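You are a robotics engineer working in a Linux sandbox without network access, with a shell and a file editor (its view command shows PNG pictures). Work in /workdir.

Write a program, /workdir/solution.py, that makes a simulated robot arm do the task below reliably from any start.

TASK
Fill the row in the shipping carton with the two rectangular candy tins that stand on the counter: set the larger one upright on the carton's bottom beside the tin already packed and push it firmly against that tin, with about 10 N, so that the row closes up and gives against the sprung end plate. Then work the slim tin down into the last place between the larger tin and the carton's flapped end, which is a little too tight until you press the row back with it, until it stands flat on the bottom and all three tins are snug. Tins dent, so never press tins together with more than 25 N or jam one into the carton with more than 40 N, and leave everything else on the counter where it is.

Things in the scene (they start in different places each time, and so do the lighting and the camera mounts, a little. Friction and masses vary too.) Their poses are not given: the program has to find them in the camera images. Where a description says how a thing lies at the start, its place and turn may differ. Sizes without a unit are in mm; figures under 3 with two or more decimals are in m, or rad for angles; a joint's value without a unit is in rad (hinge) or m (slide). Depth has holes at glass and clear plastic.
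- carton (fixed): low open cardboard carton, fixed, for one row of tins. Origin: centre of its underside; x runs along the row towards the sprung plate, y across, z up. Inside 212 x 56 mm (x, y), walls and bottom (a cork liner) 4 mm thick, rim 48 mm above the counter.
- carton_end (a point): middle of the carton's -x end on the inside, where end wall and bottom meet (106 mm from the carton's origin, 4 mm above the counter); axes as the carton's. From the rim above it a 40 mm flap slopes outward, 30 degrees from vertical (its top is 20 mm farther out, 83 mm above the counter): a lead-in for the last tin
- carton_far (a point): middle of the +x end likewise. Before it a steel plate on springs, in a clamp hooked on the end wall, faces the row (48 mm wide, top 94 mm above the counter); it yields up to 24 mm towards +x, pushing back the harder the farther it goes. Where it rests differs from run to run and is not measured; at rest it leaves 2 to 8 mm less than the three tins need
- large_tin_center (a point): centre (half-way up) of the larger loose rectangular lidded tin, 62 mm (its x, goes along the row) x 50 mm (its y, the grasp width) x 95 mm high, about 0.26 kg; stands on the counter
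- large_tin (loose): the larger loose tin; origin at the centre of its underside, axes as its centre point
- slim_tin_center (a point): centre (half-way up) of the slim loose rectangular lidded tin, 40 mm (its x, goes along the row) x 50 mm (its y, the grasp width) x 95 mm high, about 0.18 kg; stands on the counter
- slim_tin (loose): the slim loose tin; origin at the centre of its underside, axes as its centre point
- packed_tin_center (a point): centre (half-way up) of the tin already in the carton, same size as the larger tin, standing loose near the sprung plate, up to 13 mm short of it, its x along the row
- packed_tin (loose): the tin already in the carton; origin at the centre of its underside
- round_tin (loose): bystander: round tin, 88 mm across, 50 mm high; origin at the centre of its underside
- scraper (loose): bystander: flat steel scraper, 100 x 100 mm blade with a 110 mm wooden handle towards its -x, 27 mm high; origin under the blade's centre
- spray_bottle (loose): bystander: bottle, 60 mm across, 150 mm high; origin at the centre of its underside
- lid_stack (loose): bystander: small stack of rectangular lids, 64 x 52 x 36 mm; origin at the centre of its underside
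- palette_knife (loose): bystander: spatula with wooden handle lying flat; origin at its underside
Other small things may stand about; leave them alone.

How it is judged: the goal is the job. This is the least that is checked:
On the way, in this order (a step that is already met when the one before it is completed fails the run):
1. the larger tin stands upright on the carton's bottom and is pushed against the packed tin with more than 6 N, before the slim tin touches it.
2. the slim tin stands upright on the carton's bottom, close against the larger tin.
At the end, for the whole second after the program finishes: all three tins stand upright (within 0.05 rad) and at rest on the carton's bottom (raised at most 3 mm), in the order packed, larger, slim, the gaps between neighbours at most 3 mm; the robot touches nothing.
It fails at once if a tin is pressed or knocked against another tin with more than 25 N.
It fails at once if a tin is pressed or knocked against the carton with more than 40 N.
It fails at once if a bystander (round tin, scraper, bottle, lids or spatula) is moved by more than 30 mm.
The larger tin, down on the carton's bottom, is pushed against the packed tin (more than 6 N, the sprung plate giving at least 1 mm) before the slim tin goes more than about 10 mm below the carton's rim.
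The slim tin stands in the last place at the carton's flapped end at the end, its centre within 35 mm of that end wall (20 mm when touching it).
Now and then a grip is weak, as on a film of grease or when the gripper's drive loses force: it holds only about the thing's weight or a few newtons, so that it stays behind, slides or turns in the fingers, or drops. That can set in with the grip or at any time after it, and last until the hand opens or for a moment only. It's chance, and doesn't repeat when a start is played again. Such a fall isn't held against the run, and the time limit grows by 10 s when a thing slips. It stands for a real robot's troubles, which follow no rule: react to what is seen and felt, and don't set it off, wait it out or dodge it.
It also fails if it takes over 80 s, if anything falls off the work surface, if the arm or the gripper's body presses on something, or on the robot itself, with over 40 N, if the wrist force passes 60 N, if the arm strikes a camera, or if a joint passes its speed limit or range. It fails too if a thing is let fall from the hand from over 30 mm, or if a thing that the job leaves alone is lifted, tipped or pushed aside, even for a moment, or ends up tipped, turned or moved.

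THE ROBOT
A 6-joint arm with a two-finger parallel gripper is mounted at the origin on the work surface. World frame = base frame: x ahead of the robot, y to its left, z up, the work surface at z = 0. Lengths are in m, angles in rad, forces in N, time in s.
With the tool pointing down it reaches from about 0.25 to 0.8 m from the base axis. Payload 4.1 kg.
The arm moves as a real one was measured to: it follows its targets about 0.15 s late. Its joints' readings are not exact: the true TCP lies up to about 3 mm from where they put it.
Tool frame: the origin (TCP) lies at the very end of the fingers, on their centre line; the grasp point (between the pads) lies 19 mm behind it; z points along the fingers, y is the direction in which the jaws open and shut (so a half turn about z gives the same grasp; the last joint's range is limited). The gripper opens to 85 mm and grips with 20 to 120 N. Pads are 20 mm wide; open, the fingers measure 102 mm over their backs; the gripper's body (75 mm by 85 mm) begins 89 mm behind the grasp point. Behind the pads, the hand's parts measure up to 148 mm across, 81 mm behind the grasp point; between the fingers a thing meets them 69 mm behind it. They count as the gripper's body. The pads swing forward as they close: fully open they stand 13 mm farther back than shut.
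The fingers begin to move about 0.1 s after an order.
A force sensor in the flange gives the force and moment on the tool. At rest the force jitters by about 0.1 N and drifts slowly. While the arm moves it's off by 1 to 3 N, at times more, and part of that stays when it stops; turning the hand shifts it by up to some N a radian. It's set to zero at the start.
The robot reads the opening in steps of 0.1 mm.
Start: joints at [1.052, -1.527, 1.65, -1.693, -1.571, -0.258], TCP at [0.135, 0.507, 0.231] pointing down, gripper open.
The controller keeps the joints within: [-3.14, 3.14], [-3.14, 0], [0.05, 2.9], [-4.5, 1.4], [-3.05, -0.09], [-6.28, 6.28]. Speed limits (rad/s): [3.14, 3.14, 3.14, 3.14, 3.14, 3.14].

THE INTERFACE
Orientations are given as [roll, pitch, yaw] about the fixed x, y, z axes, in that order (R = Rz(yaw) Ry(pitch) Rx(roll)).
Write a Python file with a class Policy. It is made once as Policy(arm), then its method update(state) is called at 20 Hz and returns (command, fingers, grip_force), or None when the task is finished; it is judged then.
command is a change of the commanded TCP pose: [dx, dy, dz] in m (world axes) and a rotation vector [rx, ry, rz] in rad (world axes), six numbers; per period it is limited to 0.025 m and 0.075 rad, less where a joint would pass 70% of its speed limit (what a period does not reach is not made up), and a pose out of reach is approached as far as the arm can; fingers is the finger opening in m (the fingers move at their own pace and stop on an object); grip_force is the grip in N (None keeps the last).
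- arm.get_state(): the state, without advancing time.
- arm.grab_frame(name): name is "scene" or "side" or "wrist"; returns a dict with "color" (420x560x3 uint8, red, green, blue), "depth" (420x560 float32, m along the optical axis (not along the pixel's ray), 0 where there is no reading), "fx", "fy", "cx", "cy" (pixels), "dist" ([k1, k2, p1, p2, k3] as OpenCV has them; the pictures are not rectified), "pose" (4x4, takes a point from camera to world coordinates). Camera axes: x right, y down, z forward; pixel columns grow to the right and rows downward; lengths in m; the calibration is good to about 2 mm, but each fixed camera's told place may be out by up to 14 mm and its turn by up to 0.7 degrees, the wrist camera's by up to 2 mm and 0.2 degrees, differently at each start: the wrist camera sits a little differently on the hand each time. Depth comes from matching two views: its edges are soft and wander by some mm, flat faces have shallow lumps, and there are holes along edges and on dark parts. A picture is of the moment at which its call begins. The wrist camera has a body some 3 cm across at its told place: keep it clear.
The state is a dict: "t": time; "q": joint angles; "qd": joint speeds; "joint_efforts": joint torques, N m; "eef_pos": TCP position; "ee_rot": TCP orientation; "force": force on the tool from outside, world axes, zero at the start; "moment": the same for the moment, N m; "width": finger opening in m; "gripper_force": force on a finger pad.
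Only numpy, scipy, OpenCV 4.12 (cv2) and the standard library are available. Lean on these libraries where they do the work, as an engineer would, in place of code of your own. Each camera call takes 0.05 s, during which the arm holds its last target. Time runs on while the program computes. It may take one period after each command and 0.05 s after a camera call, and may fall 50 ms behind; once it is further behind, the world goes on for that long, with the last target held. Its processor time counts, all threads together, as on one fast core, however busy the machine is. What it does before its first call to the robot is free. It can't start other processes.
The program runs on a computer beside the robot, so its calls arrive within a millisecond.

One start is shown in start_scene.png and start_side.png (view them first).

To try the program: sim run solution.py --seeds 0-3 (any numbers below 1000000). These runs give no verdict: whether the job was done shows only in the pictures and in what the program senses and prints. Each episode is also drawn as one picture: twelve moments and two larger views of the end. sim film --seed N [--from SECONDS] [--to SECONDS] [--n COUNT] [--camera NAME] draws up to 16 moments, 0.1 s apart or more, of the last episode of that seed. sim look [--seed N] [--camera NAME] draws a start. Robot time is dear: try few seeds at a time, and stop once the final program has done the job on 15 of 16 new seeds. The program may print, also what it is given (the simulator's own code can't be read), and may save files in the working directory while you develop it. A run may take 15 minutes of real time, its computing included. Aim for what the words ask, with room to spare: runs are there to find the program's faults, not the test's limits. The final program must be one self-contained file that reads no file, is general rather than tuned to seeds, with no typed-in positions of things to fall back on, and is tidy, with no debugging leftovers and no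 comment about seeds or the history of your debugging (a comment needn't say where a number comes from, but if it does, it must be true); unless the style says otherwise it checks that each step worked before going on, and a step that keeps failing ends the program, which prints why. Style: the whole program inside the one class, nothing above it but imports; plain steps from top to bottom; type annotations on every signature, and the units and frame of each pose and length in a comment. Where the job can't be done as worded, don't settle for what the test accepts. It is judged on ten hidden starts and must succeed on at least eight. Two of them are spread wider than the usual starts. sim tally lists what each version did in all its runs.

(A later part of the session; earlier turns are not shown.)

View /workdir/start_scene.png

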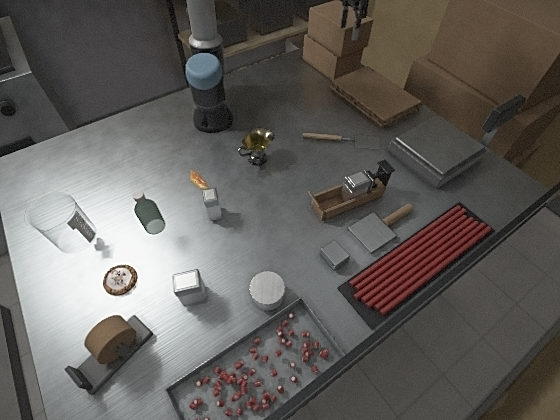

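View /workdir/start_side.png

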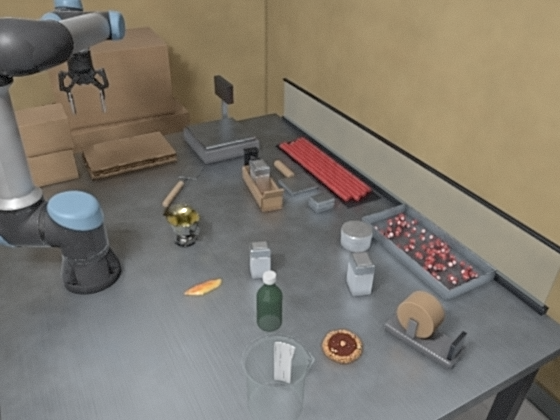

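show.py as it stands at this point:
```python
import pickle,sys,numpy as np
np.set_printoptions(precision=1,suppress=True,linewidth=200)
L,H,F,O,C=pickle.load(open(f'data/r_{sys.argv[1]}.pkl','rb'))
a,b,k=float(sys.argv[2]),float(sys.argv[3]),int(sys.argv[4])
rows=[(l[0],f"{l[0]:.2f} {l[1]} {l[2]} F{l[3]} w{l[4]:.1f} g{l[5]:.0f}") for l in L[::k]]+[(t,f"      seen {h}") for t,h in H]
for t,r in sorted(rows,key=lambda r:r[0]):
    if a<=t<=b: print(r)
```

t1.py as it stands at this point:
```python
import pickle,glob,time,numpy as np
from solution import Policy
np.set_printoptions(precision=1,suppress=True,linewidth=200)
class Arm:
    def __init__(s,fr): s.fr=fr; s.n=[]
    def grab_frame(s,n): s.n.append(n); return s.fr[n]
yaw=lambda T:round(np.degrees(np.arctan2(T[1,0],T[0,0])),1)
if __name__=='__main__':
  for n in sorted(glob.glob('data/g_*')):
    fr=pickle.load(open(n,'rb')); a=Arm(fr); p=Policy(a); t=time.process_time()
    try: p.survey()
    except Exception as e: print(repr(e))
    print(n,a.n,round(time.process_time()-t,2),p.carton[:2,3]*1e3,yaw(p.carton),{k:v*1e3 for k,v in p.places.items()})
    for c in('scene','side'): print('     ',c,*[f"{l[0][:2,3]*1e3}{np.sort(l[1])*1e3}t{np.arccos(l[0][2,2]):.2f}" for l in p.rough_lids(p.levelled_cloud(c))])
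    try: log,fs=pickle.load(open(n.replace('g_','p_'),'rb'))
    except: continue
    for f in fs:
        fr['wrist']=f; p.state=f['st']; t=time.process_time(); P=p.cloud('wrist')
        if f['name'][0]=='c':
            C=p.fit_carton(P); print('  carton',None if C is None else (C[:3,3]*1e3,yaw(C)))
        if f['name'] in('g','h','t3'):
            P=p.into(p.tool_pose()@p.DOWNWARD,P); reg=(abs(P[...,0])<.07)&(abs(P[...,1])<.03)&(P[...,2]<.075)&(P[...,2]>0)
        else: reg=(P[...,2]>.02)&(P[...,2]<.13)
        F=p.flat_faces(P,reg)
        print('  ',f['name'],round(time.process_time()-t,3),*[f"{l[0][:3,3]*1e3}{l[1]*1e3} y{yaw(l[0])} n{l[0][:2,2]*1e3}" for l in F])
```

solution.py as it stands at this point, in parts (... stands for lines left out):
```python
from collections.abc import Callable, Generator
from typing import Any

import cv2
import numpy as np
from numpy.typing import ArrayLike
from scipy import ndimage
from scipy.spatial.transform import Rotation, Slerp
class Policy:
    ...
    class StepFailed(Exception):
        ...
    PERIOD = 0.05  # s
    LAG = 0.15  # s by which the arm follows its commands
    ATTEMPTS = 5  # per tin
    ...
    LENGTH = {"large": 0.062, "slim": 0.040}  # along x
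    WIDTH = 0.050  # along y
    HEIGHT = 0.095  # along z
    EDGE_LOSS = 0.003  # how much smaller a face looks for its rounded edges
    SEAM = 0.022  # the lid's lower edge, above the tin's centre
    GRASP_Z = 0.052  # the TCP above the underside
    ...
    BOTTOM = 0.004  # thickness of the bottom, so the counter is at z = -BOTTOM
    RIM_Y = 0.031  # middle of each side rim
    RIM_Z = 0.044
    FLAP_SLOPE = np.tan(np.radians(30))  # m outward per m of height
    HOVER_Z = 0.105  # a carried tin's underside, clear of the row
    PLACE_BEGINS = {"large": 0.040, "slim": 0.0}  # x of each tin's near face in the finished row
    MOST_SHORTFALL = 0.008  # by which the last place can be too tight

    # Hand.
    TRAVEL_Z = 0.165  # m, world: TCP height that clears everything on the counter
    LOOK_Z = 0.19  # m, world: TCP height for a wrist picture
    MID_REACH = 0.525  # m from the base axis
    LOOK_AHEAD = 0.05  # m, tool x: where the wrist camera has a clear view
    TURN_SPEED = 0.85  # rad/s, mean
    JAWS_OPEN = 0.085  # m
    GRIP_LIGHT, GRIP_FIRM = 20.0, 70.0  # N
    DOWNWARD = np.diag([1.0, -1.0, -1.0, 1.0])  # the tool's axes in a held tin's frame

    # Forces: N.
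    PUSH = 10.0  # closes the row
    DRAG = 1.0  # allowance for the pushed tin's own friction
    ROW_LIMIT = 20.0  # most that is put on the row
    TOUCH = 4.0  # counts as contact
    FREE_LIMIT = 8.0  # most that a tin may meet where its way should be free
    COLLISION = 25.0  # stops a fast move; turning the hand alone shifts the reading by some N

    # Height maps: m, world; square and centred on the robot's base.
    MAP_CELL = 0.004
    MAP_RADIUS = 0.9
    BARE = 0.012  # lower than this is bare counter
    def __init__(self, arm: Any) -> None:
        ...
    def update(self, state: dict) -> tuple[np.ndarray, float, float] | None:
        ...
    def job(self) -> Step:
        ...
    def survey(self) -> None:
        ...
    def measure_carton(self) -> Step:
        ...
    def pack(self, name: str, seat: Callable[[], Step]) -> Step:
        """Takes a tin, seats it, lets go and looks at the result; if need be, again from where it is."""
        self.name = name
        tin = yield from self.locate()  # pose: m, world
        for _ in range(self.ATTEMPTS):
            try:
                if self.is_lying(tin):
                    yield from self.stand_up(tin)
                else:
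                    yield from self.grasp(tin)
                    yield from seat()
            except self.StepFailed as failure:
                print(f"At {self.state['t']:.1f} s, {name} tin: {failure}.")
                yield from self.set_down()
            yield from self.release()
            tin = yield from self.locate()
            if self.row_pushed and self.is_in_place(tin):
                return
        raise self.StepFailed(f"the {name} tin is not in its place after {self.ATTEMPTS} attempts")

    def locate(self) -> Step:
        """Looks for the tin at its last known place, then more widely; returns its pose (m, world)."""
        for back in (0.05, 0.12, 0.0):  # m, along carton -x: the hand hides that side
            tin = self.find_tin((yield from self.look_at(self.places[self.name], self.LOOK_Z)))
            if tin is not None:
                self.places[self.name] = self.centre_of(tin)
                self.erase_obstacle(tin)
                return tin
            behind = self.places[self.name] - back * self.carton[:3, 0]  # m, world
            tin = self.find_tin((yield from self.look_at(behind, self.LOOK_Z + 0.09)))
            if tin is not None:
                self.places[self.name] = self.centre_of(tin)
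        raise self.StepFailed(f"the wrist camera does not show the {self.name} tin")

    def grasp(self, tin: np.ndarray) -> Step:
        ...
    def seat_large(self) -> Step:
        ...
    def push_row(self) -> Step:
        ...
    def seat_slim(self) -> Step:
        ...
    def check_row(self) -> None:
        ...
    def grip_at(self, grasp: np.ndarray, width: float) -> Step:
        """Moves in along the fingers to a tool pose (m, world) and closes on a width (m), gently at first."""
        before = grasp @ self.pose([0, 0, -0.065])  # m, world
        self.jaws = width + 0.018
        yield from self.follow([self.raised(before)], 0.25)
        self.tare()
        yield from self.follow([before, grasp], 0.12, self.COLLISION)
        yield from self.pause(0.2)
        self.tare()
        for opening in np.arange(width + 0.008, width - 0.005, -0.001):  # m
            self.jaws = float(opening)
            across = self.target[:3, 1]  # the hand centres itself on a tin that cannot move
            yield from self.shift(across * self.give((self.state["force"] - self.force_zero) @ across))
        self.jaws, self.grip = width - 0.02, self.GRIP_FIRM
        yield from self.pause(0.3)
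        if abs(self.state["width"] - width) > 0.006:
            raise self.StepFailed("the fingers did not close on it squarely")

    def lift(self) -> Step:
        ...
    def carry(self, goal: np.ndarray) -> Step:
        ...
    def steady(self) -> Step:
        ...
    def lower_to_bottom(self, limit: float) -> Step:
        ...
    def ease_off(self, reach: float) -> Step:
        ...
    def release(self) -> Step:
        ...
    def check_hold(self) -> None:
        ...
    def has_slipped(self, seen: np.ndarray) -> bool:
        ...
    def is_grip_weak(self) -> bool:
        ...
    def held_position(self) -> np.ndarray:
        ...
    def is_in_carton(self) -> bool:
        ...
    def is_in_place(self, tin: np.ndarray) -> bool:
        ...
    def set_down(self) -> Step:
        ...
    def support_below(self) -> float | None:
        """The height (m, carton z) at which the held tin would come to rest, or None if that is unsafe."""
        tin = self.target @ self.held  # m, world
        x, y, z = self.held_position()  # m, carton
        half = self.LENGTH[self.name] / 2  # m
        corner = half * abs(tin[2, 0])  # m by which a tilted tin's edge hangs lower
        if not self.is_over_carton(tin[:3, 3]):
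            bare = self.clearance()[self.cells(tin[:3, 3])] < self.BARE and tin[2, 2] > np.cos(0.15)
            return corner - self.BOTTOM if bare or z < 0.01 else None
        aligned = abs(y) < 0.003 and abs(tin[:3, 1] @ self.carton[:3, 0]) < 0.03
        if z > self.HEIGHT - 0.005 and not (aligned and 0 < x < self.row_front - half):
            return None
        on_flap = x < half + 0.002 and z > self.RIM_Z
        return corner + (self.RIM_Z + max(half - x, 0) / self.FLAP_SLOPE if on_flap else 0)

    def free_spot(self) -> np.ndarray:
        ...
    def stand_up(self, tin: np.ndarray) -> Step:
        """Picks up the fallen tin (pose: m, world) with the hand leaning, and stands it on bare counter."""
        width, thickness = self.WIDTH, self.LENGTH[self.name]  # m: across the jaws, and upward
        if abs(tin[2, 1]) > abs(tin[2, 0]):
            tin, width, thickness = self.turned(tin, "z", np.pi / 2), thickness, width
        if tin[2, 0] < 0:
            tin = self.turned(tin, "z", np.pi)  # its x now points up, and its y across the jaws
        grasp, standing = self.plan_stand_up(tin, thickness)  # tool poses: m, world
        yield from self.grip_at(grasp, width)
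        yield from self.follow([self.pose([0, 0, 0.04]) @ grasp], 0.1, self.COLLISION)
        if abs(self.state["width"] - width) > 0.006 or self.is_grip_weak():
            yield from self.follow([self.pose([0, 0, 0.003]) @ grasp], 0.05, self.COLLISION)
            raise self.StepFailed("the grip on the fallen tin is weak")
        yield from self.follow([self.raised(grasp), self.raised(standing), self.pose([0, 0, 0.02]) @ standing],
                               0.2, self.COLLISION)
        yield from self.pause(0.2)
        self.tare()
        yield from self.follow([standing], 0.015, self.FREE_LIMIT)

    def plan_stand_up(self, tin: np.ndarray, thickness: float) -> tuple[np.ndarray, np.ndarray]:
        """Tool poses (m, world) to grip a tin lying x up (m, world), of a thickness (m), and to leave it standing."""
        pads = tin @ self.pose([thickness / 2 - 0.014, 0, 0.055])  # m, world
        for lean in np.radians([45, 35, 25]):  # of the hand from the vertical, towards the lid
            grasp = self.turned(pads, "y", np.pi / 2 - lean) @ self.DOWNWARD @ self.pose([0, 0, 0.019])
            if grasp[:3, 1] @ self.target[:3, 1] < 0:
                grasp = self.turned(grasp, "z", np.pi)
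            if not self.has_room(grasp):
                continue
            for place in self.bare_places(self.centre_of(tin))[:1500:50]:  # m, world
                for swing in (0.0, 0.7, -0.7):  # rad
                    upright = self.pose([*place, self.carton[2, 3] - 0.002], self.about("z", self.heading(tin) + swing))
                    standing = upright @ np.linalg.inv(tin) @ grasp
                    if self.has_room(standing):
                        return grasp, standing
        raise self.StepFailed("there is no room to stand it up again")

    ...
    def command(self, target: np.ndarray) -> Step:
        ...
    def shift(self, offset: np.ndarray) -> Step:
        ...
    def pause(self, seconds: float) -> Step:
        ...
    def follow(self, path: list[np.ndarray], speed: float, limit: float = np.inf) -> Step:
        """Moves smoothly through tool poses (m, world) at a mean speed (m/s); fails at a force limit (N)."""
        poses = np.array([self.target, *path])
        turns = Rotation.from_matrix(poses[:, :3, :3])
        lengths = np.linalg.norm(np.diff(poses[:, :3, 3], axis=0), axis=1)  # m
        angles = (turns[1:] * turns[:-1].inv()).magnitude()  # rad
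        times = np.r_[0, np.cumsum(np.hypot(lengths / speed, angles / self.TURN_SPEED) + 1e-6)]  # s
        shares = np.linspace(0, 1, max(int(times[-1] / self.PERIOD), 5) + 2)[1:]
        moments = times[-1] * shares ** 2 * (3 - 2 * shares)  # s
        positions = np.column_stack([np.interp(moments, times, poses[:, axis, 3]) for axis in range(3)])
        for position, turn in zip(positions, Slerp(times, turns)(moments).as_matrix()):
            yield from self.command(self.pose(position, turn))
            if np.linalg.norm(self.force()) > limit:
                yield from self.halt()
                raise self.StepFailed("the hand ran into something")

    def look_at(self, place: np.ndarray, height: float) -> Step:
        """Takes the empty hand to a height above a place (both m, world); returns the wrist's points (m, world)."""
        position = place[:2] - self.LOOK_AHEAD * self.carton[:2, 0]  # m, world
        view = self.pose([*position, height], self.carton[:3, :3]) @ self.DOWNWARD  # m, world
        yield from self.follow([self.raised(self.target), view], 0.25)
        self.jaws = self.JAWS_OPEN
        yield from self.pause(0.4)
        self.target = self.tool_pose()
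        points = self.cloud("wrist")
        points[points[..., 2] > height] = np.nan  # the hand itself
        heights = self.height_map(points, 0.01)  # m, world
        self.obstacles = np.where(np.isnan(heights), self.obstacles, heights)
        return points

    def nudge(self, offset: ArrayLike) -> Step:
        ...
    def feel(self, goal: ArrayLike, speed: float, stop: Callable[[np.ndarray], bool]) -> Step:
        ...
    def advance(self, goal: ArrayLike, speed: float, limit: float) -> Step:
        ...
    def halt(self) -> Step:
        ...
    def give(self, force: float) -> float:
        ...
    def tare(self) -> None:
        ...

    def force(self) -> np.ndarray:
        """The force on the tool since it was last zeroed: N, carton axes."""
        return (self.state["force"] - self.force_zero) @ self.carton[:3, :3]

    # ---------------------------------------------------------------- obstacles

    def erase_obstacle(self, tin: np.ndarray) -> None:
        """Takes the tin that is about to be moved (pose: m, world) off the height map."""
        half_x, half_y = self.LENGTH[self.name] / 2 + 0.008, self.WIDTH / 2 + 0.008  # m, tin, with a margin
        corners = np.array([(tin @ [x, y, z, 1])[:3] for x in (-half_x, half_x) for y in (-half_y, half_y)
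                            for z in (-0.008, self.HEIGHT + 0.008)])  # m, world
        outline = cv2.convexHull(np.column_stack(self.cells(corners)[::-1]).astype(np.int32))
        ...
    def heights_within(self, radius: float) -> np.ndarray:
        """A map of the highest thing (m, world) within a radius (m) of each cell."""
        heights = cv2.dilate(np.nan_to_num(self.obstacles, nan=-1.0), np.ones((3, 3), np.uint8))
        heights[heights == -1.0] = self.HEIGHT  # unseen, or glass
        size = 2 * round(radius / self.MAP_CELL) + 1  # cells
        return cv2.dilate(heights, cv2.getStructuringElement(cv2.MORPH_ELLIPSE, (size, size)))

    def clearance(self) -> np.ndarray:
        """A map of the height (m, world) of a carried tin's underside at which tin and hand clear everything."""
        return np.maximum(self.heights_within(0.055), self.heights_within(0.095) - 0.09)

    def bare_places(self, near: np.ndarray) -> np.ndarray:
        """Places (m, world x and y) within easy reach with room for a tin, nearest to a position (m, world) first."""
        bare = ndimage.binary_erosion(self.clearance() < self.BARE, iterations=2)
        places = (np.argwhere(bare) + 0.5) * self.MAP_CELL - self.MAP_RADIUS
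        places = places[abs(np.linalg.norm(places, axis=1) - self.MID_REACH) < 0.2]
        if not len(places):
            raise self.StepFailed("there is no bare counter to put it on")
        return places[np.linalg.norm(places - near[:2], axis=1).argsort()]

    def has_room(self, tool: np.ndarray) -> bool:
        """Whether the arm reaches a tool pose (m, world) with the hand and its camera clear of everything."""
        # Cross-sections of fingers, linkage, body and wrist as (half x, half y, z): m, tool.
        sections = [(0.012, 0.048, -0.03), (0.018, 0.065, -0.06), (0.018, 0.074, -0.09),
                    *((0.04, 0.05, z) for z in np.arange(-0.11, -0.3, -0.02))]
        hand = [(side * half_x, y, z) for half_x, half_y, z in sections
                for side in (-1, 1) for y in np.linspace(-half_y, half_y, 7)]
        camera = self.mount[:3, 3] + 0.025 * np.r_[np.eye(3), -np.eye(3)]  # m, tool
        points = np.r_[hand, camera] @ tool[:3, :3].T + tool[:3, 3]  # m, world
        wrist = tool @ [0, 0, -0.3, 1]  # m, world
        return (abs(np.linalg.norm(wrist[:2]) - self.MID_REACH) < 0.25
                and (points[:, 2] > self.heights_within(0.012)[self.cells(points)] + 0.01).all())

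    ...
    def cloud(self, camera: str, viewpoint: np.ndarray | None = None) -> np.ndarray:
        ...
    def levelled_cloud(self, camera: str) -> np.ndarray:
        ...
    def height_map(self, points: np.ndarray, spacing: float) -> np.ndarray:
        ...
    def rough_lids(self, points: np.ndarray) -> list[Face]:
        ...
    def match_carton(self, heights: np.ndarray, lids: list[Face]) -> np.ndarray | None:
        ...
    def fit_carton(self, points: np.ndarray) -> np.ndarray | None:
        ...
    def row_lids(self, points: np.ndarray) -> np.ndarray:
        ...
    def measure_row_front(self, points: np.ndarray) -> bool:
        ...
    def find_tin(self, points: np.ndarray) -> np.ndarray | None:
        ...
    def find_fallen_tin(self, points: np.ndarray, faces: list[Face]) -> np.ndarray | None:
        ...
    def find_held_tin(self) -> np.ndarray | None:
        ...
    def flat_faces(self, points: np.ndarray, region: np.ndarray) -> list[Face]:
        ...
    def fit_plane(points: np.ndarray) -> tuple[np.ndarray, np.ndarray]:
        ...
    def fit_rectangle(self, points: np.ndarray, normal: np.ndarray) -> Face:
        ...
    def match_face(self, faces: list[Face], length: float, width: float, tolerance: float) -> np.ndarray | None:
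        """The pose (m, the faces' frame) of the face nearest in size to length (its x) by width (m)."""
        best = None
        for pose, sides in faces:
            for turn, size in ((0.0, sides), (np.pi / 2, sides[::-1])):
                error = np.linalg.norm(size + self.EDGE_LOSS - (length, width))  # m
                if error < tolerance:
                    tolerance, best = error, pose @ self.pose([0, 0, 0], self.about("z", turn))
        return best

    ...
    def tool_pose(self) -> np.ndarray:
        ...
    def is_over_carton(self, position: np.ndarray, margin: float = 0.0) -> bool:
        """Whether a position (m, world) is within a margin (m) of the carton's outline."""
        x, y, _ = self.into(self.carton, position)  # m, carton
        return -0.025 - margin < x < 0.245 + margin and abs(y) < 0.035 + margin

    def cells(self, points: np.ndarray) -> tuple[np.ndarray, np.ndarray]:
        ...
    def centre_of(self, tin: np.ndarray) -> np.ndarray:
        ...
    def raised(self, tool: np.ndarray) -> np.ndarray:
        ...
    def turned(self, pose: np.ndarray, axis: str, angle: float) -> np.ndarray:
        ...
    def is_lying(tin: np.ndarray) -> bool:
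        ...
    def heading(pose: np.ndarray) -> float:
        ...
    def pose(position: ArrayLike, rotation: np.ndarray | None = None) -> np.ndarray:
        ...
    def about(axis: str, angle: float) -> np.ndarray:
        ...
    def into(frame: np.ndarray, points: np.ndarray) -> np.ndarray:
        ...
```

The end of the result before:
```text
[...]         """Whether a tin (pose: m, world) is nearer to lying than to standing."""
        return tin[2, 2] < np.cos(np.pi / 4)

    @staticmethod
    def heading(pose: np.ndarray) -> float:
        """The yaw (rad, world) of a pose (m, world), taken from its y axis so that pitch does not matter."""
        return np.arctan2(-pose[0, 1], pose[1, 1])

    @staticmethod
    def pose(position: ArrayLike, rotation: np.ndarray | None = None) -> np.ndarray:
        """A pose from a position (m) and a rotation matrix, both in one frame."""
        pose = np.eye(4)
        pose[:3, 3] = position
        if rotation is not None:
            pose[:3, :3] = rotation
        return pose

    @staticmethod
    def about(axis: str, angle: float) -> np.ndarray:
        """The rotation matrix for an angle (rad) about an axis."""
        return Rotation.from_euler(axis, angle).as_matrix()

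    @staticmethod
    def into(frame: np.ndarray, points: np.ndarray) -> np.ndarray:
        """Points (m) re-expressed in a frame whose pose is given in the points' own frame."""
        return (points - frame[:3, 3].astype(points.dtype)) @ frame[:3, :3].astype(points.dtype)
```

```bash
cd /workdir; cat > ed.py <<'E'
import re
s=open('solution.py').read()
def rep(a,b):
    global s
    assert s.count(a)==1,(a,s.count(a)); s=s.replace(a,b)
def fn(name,new):
    global s
    i=s.index(f'    def {name}(')
    j=i+10+re.search(r'\n    (def |@static|# ---)',s[i+10:]).start()
    s=s[:i]+new.strip('\n')+'\n'+s[j:]
def save(): open('solution.py','w').write(s)
E
python3 - <<'E'
from ed import *
rep('''        wrist = tool @ [0, 0, -0.3, 1]  # m, world
        return (abs(np.linalg.norm(wrist[:2]) - self.MID_REACH) < 0.25
                and (points''','''        wrist = (tool @ self.WRIST)[:3]  # m, world
        link = np.cross([-wrist[1], wrist[0], 0], tool[:3, 2])  # square to the shoulder's axis and to the hand
        joints = np.array([wrist, wrist + 0.1 * link / np.linalg.norm(link)])  # m, world: wrist, end of the forearm
        return (abs(np.linalg.norm(wrist[:2]) - self.MID_REACH) < 0.25
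                and all(joint[2] - 0.06 > max(self.height_near(joint, 0.12), 0.08) for joint in joints)
                and (points''')
rep("(points[:, 2] > self.heights_within(0.012)[self.cells(points)] + 0.01).all())","all(point[2] - 0.01 > self.height_near(point, 0.012) for point in points))")
rep('''    def clearance(''','''    def height_near(self, point: np.ndarray, reach: float) -> float:
        """The highest thing (m, world) in the square that extends by a reach (m) round a point (m, world)."""
        (top, bottom), (left, right) = self.cells(np.array([point - reach, point + reach]))
        square = self.obstacles[top:bottom + 1, left:right + 1]
        return self.HEIGHT if np.isnan(square).all() else np.nanmax(square)

    def clearance(''')
rep("with the hand and its camera clear of everything","with wrist, hand and camera clear of everything")
rep("np.arange(-0.11, -0.3, -0.02)","np.arange(-0.11, -0.22, -0.02)")
rep("fingers, linkage, body and wrist","fingers, linkage and body")
rep("    TURN_SPEED =","    WRIST = np.array([0.0, 0.0, -0.27, 1.0])  # m, tool: about where the wrist's joints meet\n    TURN_SPEED =")
rep("(0.0, 0.7, -0.7)","(0.0, 0.7, -0.7, 1.4, -1.4)")
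rep('''        lengths = np.linalg.norm(np.diff(poses[:, :3, 3], axis=0), axis=1)  # m
''','''        ends = np.array([poses[:, :, 3], poses @ self.WRIST])  # m, world: the TCP and the wrist
        lengths = np.linalg.norm(np.diff(ends, axis=1), axis=2).max(axis=0)  # m
''')
rep("if z > self.HEIGHT - 0.005 and not (aligned and 0 < x < self.row_front - half):","if abs(y) > 0.007 or (z > self.HEIGHT - 0.005 and not (aligned and 0 < x < self.row_front - half)):")
rep('''        yield from self.pause(0.2)
        self.tare()
        yield from self.follow([standing], 0.015''','''        yield from self.pause(0.35)
        self.target = self.tool_pose()
        self.tare()
        yield from self.follow([standing], 0.015''')
rep('error, pose @ self.pose([0, 0, 0], self.about("z", turn))','error, self.turned(pose, "z", turn)')
save()
E
cat > inj.py <<'E'

_B2=Policy
class Policy(_B2):
    todo=None; weak=False; drop=0
    def update(s,st):
        if s.grip==s.GRIP_LIGHT: s.weak=False; s.drop=0
        if s.weak: st=dict(st,gripper_force=30.)
        if s.drop: st=dict(st,gripper_force=0.,width=.047 if s.drop<4 else .03)
        return super().update(st)
    def inject(s,r,names):
        if s.todo is None: s.todo=list(CASES[s.key])
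        if s.todo and s.held is not None and s.grip_trusted:
            nm,ph,cond,kind=s.todo[0]; x,y,z=s.L[-1][2]
            if nm==s.name and ph in names and cond(x,y,z):
                s.todo.pop(0); print(' INJECT',kind,round(s.state['t'],1),round(x),round(y),round(z))
                if kind=='weak': s.weak=True
                else: s.drop=1
        if s.drop: s.drop+=1; return r[0],.056,r[2]
        return r
CASES={
 939921:[('large','push_row',lambda x,y,z:x>66,'weak'),('slim','advance',lambda x,y,z:z<100,'weak')],
 946175:[('large','carry',lambda x,y,z:x>-20,'weak'),('slim','carry',lambda x,y,z:x>-200,'drop')],
 958492:[('large','advance',lambda x,y,z:z<90,'weak'),('slim','advance',lambda x,y,z:z<80,'drop')],
 943466:[('slim','carry',lambda x,y,z:x>-40,'drop')],
}
E
cat solution.py devtail.py inj.py > dev3.py; sim run dev3.py --seeds 0,1,3,6; cat solution.py devtail.py topple.py > dev2.py; sim run dev2.py --seeds 2
```

```text
seed 0: ran (54.0 s, 0.15 s of it while the program computed)
  peaks (forces smoothed over 0.04 s; joint_speed as a share of its limit): {'wrist_N': 11.72, 'joint_speed': 0.39}
  printed:
     find large 5.2 ([-405.7, -80.9, -3.4], 0.0) front 89.4
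     INJECT weak 17.9 66 0 0
    At 18.0 s, large tin: the grip has gone weak.
     find large 20.2 ([63.9, 1.2, 0.2], 0.0) front 32.7
     find large 30.0 ([64.0, 0.8, 0.2], 0.0) front 33.2
     find slim 31.2 ([-119.9, -0.9, -3.9], 0.0) front 33.2
     INJECT weak 37.5 8 0 99
    At 37.6 s, slim tin: the grip has gone weak.
     find slim 40.9 ([10.4, 1.1, 54.5], 0.0) front 33.8
     find slim 52.6 ([21.2, 1.0, 0.2], 0.0) front 0.6
    Done: the three tins stand in the row.
     log 939921
      grip_at [2.4 4.5 9.5]  set_down [ 5.5  2.8 10.1]  seat_large/lower [0.7 1.9 6.7]  push_row [10.9  2.2  8.3]  seat_slim/adv [11.3  0.6  2.4]  seat_slim/lower [5.  2.2 9.8]
seed 1: ran (52.48 s, 0.13 s of it while the program computed)
  peaks (forces smoothed over 0.04 s; joint_speed as a share of its limit): {'wrist_N': 13.58, 'joint_speed': 0.41}
  printed:
     find large 4.4 ([-253.2, -61.0, -3.5], 0.0) front 92.6
     INJECT weak 9.9 -17 -14 97
    At 9.9 s, large tin: the grip has gone weak.
     find large 14.5 ([18.9, -106.6, -3.4], 0.0) front 92.6
     find large 29.6 ([67.9, 1.0, 0.5], 0.0) front 37.4
     find slim 31.7 ([-321.5, -152.5, -3.3], 0.0) front 37.4
     INJECT drop 35.9 -196 -95 21
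    At 36.0 s, slim tin: the grip has gone weak.
     find slim 37.9 ([-157.8, -77.1, -3.6], 0.0) front 37.4
     find slim 51.1 ([19.6, 0.9, 0.8], 0.0) front -1.2
    Done: the three tins stand in the row.
     log 946175
      grip_at [ 2.   2.9 10. ]  set_down [2.8 3.6 4.7]  seat_large/lower [0.6 1.9 5.3]  push_row [10.9  2.4  7.6]  seat_slim/adv [8.3 0.6 3.3]  seat_slim/lower [ 4.   3.  10.3]
seed 3: ran (52.75 s, 0.15 s of it while the program computed)
  peaks (forces smoothed over 0.04 s; joint_speed as a share of its limit): {'wrist_N': 10.92, 'joint_speed': 0.35}
  printed:
     find large 4.7 ([-214.1, 61.8, -3.6], 0.0) front 88.6
     INJECT weak 10.6 50 0 87
    At 10.7 s, large tin: the grip has gone weak.
     find large 15.1 ([48.5, 1.2, 0.4], 0.0) front 18.7
     find large 26.6 ([65.7, 1.1, 0.4], 0.0) front 34.7
     find slim 28.9 ([-363.4, 166.6, -3.6], 0.0) front 34.7
     INJECT drop 37.8 9 0 79
    At 37.8 s, slim tin: the grip has gone weak.
     find slim 39.7 ([15.2, 0.8, 51.9], 0.0) front 37.8
     find slim 51.4 ([20.8, 1.2, 0.6], 0.0) front 0.2
    Done: the three tins stand in the row.
     log 958492
      grip_at [2.2 2.6 8.9]  set_down [0.5 2.  5.9]  seat_large/lower [0.5 2.1 6.1]  push_row [10.6  3.1  8.2]  seat_slim/adv [11.5  0.8  3.3]  seat_slim/lower [5.6 2.5 7.7]
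seed 6: ran (72.79 s, 0.24 s of it while the program computed)
  peaks (forces smoothed over 0.04 s; joint_speed as a share of its limit): {'wrist_N': 25.61, 'joint_speed': 0.41}
  printed:
     find large 4.7 ([-140.9, -9.0, -3.6], 0.0) front 90.9
    At 9.5 s, large tin: it slipped in the fingers.
     find large 14.2 ([-75.2, 7.1, -3.7], 0.0) front 90.9
    At 18.7 s, large tin: the grip has gone weak.
     find large 24.3 ([51.8, 1.4, 0.2], 0.0) front 21.3
     find large 35.6 ([66.3, 1.2, 0.2], 0.0) front 35.3
     find slim 37.1 ([-163.6, -97.8, -3.4], 0.0) front 35.3
     INJECT drop 42.9 -40 -27 97
    At 42.9 s, slim tin: the grip has gone weak.
     find slim 44.8 ([-53.6, -5.4, 15.0], 1.56) front 34.2
     find slim 58.1 ([-101.7, -21.0, -3.7], 0.0) front 34.2
     find slim 71.4 ([20.9, 0.9, 0.2], 0.0) front 0.7
    Done: the three tins stand in the row.
     log 943466
      grip_at [4.  4.6 9.6]  set_down [20.5  7.5  8. ]  seat_large/lower [0.4 2.2 5.6]  push_row [10.6  2.9  8.3]  seat_slim/adv [11.1  1.2  2.9]  seat_slim/lower [5.2 2.7 8.6]
seed 0 drawn, picture: /workdir/pics/film_31_0.png
seed 1 drawn, picture: /workdir/pics/film_31_1.png
seed 3 drawn, picture: /workdir/pics/film_31_3.png
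seed 6 drawn, picture: /workdir/pics/film_31_6.png
4 run
seed 2: ran (26.43 s, 0.08 s of it while the program computed)
  peaks (forces smoothed over 0.04 s; joint_speed as a share of its limit): {'wrist_N': 7.05, 'joint_speed': 0.54}
  printed:
     find large 5.1 ([-317.1, -137.2, -3.5], 0.0) front 88.7
     find large 18.3 ([-310.2, -152.8, 26.0], 1.569) front 88.7
    At 18.3 s, large tin: there is no room to stand it up again.
     find large 19.9 ([-311.1, -153.5, 26.3], 1.565) front 88.7
    At 19.9 s, large tin: there is no room to stand it up again.
     find large 21.2 ([-311.4, -153.8, 26.3], 1.565) front 88.7
    At 21.2 s, large tin: there is no room to stand it up again.
     find large 22.5 ([-311.8, -153.8, 26.3], 1.564) front 88.7
    At 22.5 s, large tin: there is no room to stand it up again.
     find large 23.8 ([-311.3, -153.6, 26.4], 1.566) front 88.7
    At 23.8 s, large tin: there is no room to stand it up again.
     find large 25.1 ([-311.3, -153.7, 26.3], 1.565) front 88.7
    Giving up: the large tin is not in its place after 5 attempts.
     log 956665
      grip_at [2.4 1.9 6.3]
seed 2 drawn, picture: /workdir/pics/film_32_2.png
1 run
```

```bash
cd /workdir; python3 show.py 943466 8.4 13 2; python3 show.py 943466 18.2 23 3;python3 show.py 939921 20 29 6 | grep -v seen; sim film --seed 6 --from 9 --to 12.3 --n 12 --camera side
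```

```text
8.49 seat_large/carry/follow [-142.   -10.2    8. ] F[ 0.3 -0.1 -3.8] w47.6 g72
8.59 seat_large/carry/follow [-141.9  -10.1   11.9] F[-0.2  0.2 -3.6] w47.6 g72
8.69 seat_large/carry/follow [-140.   -10.2   17.4] F[-1.2  0.2 -2. ] w47.6 g72
      seen [ -0.    1.7 -42.4   0.2]
8.84 seat_large/carry/follow [-130.2   -9.7   20.1] F[-1.1 -0.1 -2.6] w47.6 g72
8.94 seat_large/carry/follow [-120.    -9.    20.9] F[-0.6  0.3 -4.5] w47.6 g72
9.04 seat_large/carry/follow [-107.1   -8.2   26.1] F[-0.  -0.1 -3.8] w47.6 g72
9.14 seat_large/carry/follow [-93.5  -7.6  37. ] F[ 0.8  0.8 -2.9] w47.6 g72
      seen [  0.    1.6 -42.4   0.3]
9.29 seat_large/carry/follow [-75.7  -6.9  54.1] F[-0.3  0.4 -3.5] w47.6 g72
9.39 seat_large/carry/follow [-62.3  -6.3  62.7] F[-0.3 -0.  -3.1] w47.6 g72
9.49 seat_large/carry/follow/halt [-47.8  -6.8  67.4] F[-24.   -7.6   1.9] w47.6 g72
      seen [  0.3   1.4 -42.4 209.1]
      seen [  0.    1.8 -42.5 249.9]
9.74 set_down/carry/follow [-62.5   1.4  70.3] F[ 1.1  1.5 -2.9] w47.4 g72
9.84 set_down/carry/follow [-63.9   1.3  70.1] F[ 2.1  1.3 -3. ] w47.4 g72
9.94 set_down/carry/follow [-65.    1.6  70.1] F[ 2.5  1.6 -3.2] w47.4 g72
      seen [  0.3   1.3 -42.4 234.5]
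10.09 set_down/carry/follow [-67.2   2.6  70. ] F[ 2.8  1.8 -2.2] w47.4 g72
10.19 set_down/carry/follow [-69.    3.6  69.9] F[ 2.3  1.3 -2.7] w47.4 g72
10.29 set_down/carry/follow [-71.6   5.   69.8] F[ 1.8  1.2 -2.5] w47.4 g72
10.39 set_down/carry/follow [-74.6   6.5  69.2] F[ 0.9  2.6 -1.9] w47.4 g72
      seen [  0.3   1.6 -42.4 235.1]
10.54 set_down/carry/follow [-77.2   7.1  57.3] F[ 2.   1.  -0.6] w47.4 g72
10.64 set_down/carry/follow [-77.4   7.1  42.1] F[-0.1  1.7 -1.3] w47.4 g72
10.74 set_down/carry/follow [-77.3   7.4  26. ] F[ 1.2  1.7 -3.2] w47.4 g72
      seen [ -0.2   1.3 -42.5 235.8]
10.89 set_down/carry/steady/pause [-77.1   7.7  11.8] F[ 1.5  1.7 -2.1] w47.4 g72
10.99 set_down/carry/steady/pause [-77.1   7.6   9.1] F[ 1.7  1.8 -1.9] w47.4 g72
11.09 set_down/carry/steady/pause [-77.1   7.5   8.5] F[ 1.8  1.8 -1.7] w47.4 g72
      seen [  0.5   1.6 -42.3 233.8]
11.24 set_down/feel [-77.2   7.5   8.2] F[0.1 0.3 0.1] w47.4 g72
11.34 set_down/feel [-77.2   7.4   7.1] F[0.3 0.1 0.7] w47.4 g72
11.44 set_down/feel [-77.2   7.4   4.4] F[0.3 0.2 0.2] w47.4 g72
11.54 set_down/feel [-77.1   7.5   1.5] F[ 0.4 -0.   0.1] w47.4 g72
      seen [  0.5   1.7 -42.3 236.1]
11.69 set_down/feel [-77.1   7.5  -0.6] F[-0.2 -0.5  0.3] w47.4 g72
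11.79 set_down/feel [-77.2   7.5  -1.4] F[0.1 0.  0.3] w47.4 g72
11.89 set_down/feel [-77.2   7.5  -2.2] F[ 0.3  0.2 -0.1] w47.4 g72
      seen [  0.2   1.5 -42.4 236.1]
12.04 set_down/feel [-77.2   7.3  -3. ] F[1.2 1.5 8. ] w47.4 g73
12.14 release/pause [-66.5   6.   50.8] F[0.4 1.5 7.2] w47.4 g73
12.24 release/pause [-66.5   6.2  50.9] F[ 0.2  0.2 -0.3] w48.5 g41
12.34 release/pause [-66.5   6.2  50.9] F[ 0.  -0.1  0.6] w50.4 g5
12.44 release/pause [-66.5   6.1  51.1] F[-0.   0.1  3. ] w53.3 g0
12.54 release/pause [-66.5   6.1  51.2] F[-0.3  0.2  3.1] w63.4 g0
12.64 release/follow [-66.5   6.1  51.2] F[-0.  -0.1  2.6] w67.5 g0
12.74 release/follow [-66.8   6.3  52.5] F[0.1 0.3 1.6] w67.5 g0
12.84 release/follow [-68.4   6.8  59. ] F[0.6 0.8 0.8] w67.5 g0
12.94 release/follow [-71.4   7.5  70.8] F[ 0.4 -0.3  1.8] w67.5 g0
18.29 seat_large/carry/follow [-36.3   3.5  95.7] F[-1.   0.1 -2.8] w47.6 g72
18.44 seat_large/carry/follow [-4.7  2.2 96.3] F[-0.1  0.4 -3.4] w47.6 g72
      seen [  0.2   1.8 -42.4   0.5]
18.64 seat_large/carry/follow [ 24.5   1.2 106. ] F[-0.7  1.1 -2.7] w47.6 g72
18.79 set_down/feel [ 42.7   0.2 112.5] F[0.9 1.7 0. ] w49.3 g19
      seen [  0.9   1.4 -36.1  -5.9]
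      seen [  0.7   1.8 -36.1  -6.1]
19.04 set_down/feel [ 52.1   0.1 101.8] F[ 0.4  1.5 -2. ] w46.6 g81
19.19 set_down/feel [52.4  0.1 97.2] F[ 0.2  1.6 -1.8] w46.6 g81
      seen [  1.    1.8 -36.1  -5.3]
19.39 set_down/feel [52.4  0.2 90.5] F[-0.1  1.5 -2. ] w46.6 g81
19.54 set_down/feel [52.5  0.2 85.3] F[ 0.1  1.2 -2. ] w46.6 g81
      seen [  0.8   1.7 -36.1  -5.9]
19.74 set_down/feel [52.5  0.2 77.9] F[ 0.1  1.4 -2.1] w46.6 g81
19.89 set_down/feel [52.4  0.1 73.3] F[ 0.3  1.5 -2. ] w46.6 g81
20.04 set_down/feel [52.5  0.2 67.5] F[ 0.8  1.4 -1.6] w46.6 g81
      seen [  0.8   1.7 -36.1  -5.3]
20.24 set_down/feel [52.5  0.1 61. ] F[ 0.1  1.2 -1.7] w46.6 g81
20.39 set_down/feel [52.5  0.1 55.5] F[ 0.5  1.9 -2. ] w46.6 g81
      seen [  0.8   1.9 -36.1  -5.5]
20.59 set_down/feel [52.5  0.2 48.6] F[ 0.4  1.1 -1.6] w46.6 g81
20.74 set_down/feel [52.5  0.1 43.5] F[ 0.2  1.1 -2.3] w46.6 g81
      seen [  0.8   1.7 -36.1  -6. ]
20.94 set_down/feel [52.5  0.2 36. ] F[ 0.4  1.3 -2.5] w46.6 g81
21.09 set_down/feel [52.5  0.1 31.4] F[ 0.1  0.9 -1.7] w46.6 g81
21.24 set_down/feel [52.5  0.2 25.6] F[ 0.7  1.2 -2.3] w46.6 g81
      seen [  0.9   1.5 -36.1  -5.5]
21.44 set_down/feel [52.5  0.1 19.1] F[ 0.3  1.  -1.7] w46.6 g81
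21.59 set_down/feel [52.5  0.1 13.6] F[ 0.2  1.2 -2. ] w46.6 g81
      seen [  0.8   1.9 -36.1  -6.5]
21.79 set_down/feel [52.5  0.2  6.7] F[ 0.2  1.  -2.1] w46.6 g81
21.94 set_down/feel [52.5  0.2  3.8] F[ 0.7  1.1 -2. ] w46.6 g81
      seen [  0.9   1.8 -36.1  -5.8]
22.14 set_down/feel [52.5  0.2  2. ] F[ 0.5  1.6 -2.2] w46.6 g81
22.29 set_down/feel [52.5  0.2  1.1] F[ 0.5  1.6 -2.2] w46.6 g81
22.44 release/pause [51.3  1.7 59.3] F[ 2.6  5.9 11.8] w46.6 g83
      seen [  0.4   1.7 -36.2  -2.1]
22.64 release/pause [51.2  1.9 59.3] F[ 0.5  1.7 -2.8] w48.1 g46
22.79 release/pause [51.2  1.8 59.4] F[0.5 1.7 0.3] w51.0 g0
22.94 release/pause [51.2  1.8 59.5] F[0.6 1.8 0.4] w63.0 g0
20.00 locate/look_at/pause [ 18.1   1.3 183. ] F[ 0.2 -0.   2.9] w81.0 g0
20.35 grasp/grip_at/follow [ 17.    1.5 183.6] F[-1.   0.2  3. ] w85.0 g0
20.65 grasp/grip_at/follow [ 56.5   1.2 162.5] F[ 0.9 -0.4 -0.1] w68.0 g0
20.95 grasp/grip_at/follow [ 63.7   0.9 136.8] F[-0.1  0.3  1.5] w68.0 g0
21.25 grasp/grip_at/follow [63.8  1.  87.5] F[ 0.3 -1.   0.7] w68.0 g0
21.55 grasp/grip_at/pause [63.7  1.3 55. ] F[0.7 0.5 0.1] w68.0 g0
21.85 grasp/grip_at [63.8  1.2 52.3] F[-0.3 -0.3  0.3] w57.2 g0
22.15 grasp/grip_at [63.8  1.3 52.2] F[-0.2  1.2  0.9] w51.1 g0
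22.45 grasp/grip_at/pause [63.8  0.9 52.8] F[-0.7  2.2  9.5] w47.7 g71
22.85 seat_large/advance/feel [63.7 -0.6  0.3] F[ 0.9 -0.5 -0.4] w47.6 g72
23.20 seat_large/steady/pause [61.2 -0.2  2.3] F[-0.3  0.3 -3.1] w47.6 g72
23.55 seat_large/lower_to_bottom/pause [61.  -0.1  2.4] F[-0.1  0.1  0.2] w47.6 g72
23.90 seat_large/lower_to_bottom/feel [61.  -0.1  1.9] F[ 0. -0.  0.] w47.6 g72
24.25 seat_large/lower_to_bottom/feel [61.  -0.1  0.7] F[-0.1 -0.4  0.3] w47.6 g72
24.55 seat_large/push_row/feel [61.2 -0.3  0.4] F[-1.3  0.   2.9] w47.6 g73
24.90 seat_large/push_row/feel [64.  -0.3  0.4] F[-1.   0.3  1.7] w47.6 g72
25.25 seat_large/push_row [66.  -0.4  0.4] F[-4.1 -0.6  1.3] w47.6 g72
25.60 seat_large/push_row [67.2 -0.4  0.4] F[-7.6  0.2  2.9] w47.6 g72
25.95 seat_large/push_row [69.2 -0.4  0.4] F[-8.5  0.3  3.7] w47.6 g72
26.30 seat_large/push_row [70.6 -0.4  0.4] F[-9.6  0.3  3.2] w47.6 g72
26.65 seat_large/push_row [71.3 -0.4  0.4] F[-10.5   0.4   3.5] w47.6 g72
26.95 seat_large/push_row [71.6 -0.5  0.4] F[-10.9   0.6   3.5] w47.6 g72
27.35 seat_large/push_row/ease_off/feel [71.2 -0.4  0.4] F[-7.2 -0.3  1.9] w47.6 g72
27.70 seat_large/push_row/ease_off/feel [67.9 -0.4  0.4] F[-4.5 -0.2  1.7] w47.6 g72
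28.05 seat_large/push_row/ease_off/feel [64.7 -0.3  0.4] F[0.4 0.3 1.7] w47.6 g72
28.35 release/pause [64.8  1.3 53. ] F[-0.6  0.2  2.8] w50.6 g0
28.65 release/follow [64.9  1.2 53.1] F[-0.4 -0.4  3.1] w67.6 g0
28.95 release/follow [64.9  1.2 73.4] F[0.2 0.  2.4] w67.6 g0
picture: /workdir/pics/part_1_6.png
```

```bash
cd /workdir; python3 - <<'E'
from ed import *
rep('''        heights = self.height_map(points, 0.01)  # m, world
        self.obstacles = np.where(np.isnan(heights), self.obstacles, heights)
''','''        self.obstacles = np.fmax(self.obstacles, self.height_map(points, 0.012))
''')
fn('erase_obstacle','''
    def draw_box(self, heights: np.ndarray, frame: np.ndarray, low: ArrayLike, high: ArrayLike, height: float) -> None:
        """Sets a map to a height (m, world) under a box with corners low and high (m) in a frame (pose: m, world)."""
        corners = np.array(list(product(*zip(low, high)))) @ frame[:3, :3].T + frame[:3, 3]  # m, world
        outline = cv2.convexHull(np.column_stack(self.cells(corners)[::-1]).astype(np.int32))
        cv2.fillConvexPoly(heights, outline, height)

    def erase_obstacle(self, tin: np.ndarray, margin: float) -> None:
        """Takes the tin that is about to be moved (pose: m, world) off the height map, with a margin (m)."""
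        size = np.array([self.LENGTH[self.name], self.WIDTH, self.HEIGHT])  # m, tin
        self.draw_box(self.obstacles, tin, size * [-0.5, -0.5, 0] - margin, size * [0.5, 0.5, 1] + margin, 0.0)
''')
rep('''        size = 2 * round(''','''        carton = np.zeros_like(heights)  # its thin flap can escape the cameras
        self.draw_box(carton, self.carton, *self.OUTLINE, self.BOTTOM + self.HEIGHT)
        size = 2 * round(''')
rep("return cv2.dilate(heights, cv2.getS","return cv2.dilate(np.maximum(heights, carton), cv2.getS")
rep("    RIM_Y =","    OUTLINE = np.array([[-0.025, -0.035, 0.0], [0.235, 0.035, 0.0]])  # opposite corners, with flap and clamp\n    RIM_Y =")
rep('''        x, y, _ = self.into(self.carton, position)  # m, carton
        return -0.025 - margin < x < 0.245 + margin and abs(y) < 0.035 + margin
''','''        position = self.into(self.carton, position)  # m, carton
        return ((self.OUTLINE[0] - margin < position) & (position < self.OUTLINE[1] + margin))[:2].all()
''')
rep("self.erase_obstacle(tin)","self.erase_obstacle(tin, 0.008)")
rep('''        self.name = name
''','''        self.name = name
        self.erase_obstacle(self.pose(self.places[name]), 0.022)  # as the fixed camera saw it
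''')
rep("np.maximum(self.heights_within(0.055)","np.maximum(self.heights_within(0.06)")
rep("(abs(np.linalg.norm(wrist[:2]) - self.MID_REACH) < 0.25","(self.REACH[0] + 0.03 < np.linalg.norm(wrist[:2]) < self.REACH[1] + 0.02")
rep("    MID_REACH = 0.525  # m from the base axis","    REACH = (0.25, 0.8)  # m from the base axis, with the hand pointing down")
rep("- self.MID_REACH) < 0.2]","- np.mean(self.REACH)) < 0.2]")
rep("DRAG = 1.0","DRAG = 1.5")
rep("from typing","from itertools import product\nfrom typing")
save()
E
cat > t3.py <<'E'
from t1 import *
rng=np.random.default_rng(0)
for n in sorted(glob.glob('data/r_*')):
    L,H,F,O,C=pickle.load(open(n,'rb')); w=[f for t,k,f in F if k=='wrist'][1]
    p=Policy(Arm({'wrist':w})); P=p.cloud('wrist'); none=0; errs=[]
    for i in range(40):
        p.carton=C@p.pose([.13,0,0])@p.pose([*rng.uniform(-.02,.02,2),rng.uniform(-.005,.005)],p.about('z',rng.uniform(-.06,.06)))@p.pose([-.13,0,0])
        c=p.fit_carton(P)
        if c is None: none+=1
        else: errs.append(np.abs(p.into(C,c[:3,3]))*1e3)
    print(n,none,np.max(errs,0))
E
python3 t3.py
```

```text
data/r_939921.pkl 0 [0. 0. 0.]
data/r_943466.pkl 0 [0. 0. 0.]
data/r_946175.pkl 0 [0. 0. 0.]
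data/r_950070.pkl 0 [0. 0. 0.]
data/r_955209.pkl 0 [0.  0.1 0. ]
data/r_956665.pkl 0 [0.  0.1 0. ]
data/r_958492.pkl 0 [0. 0. 0.]
```

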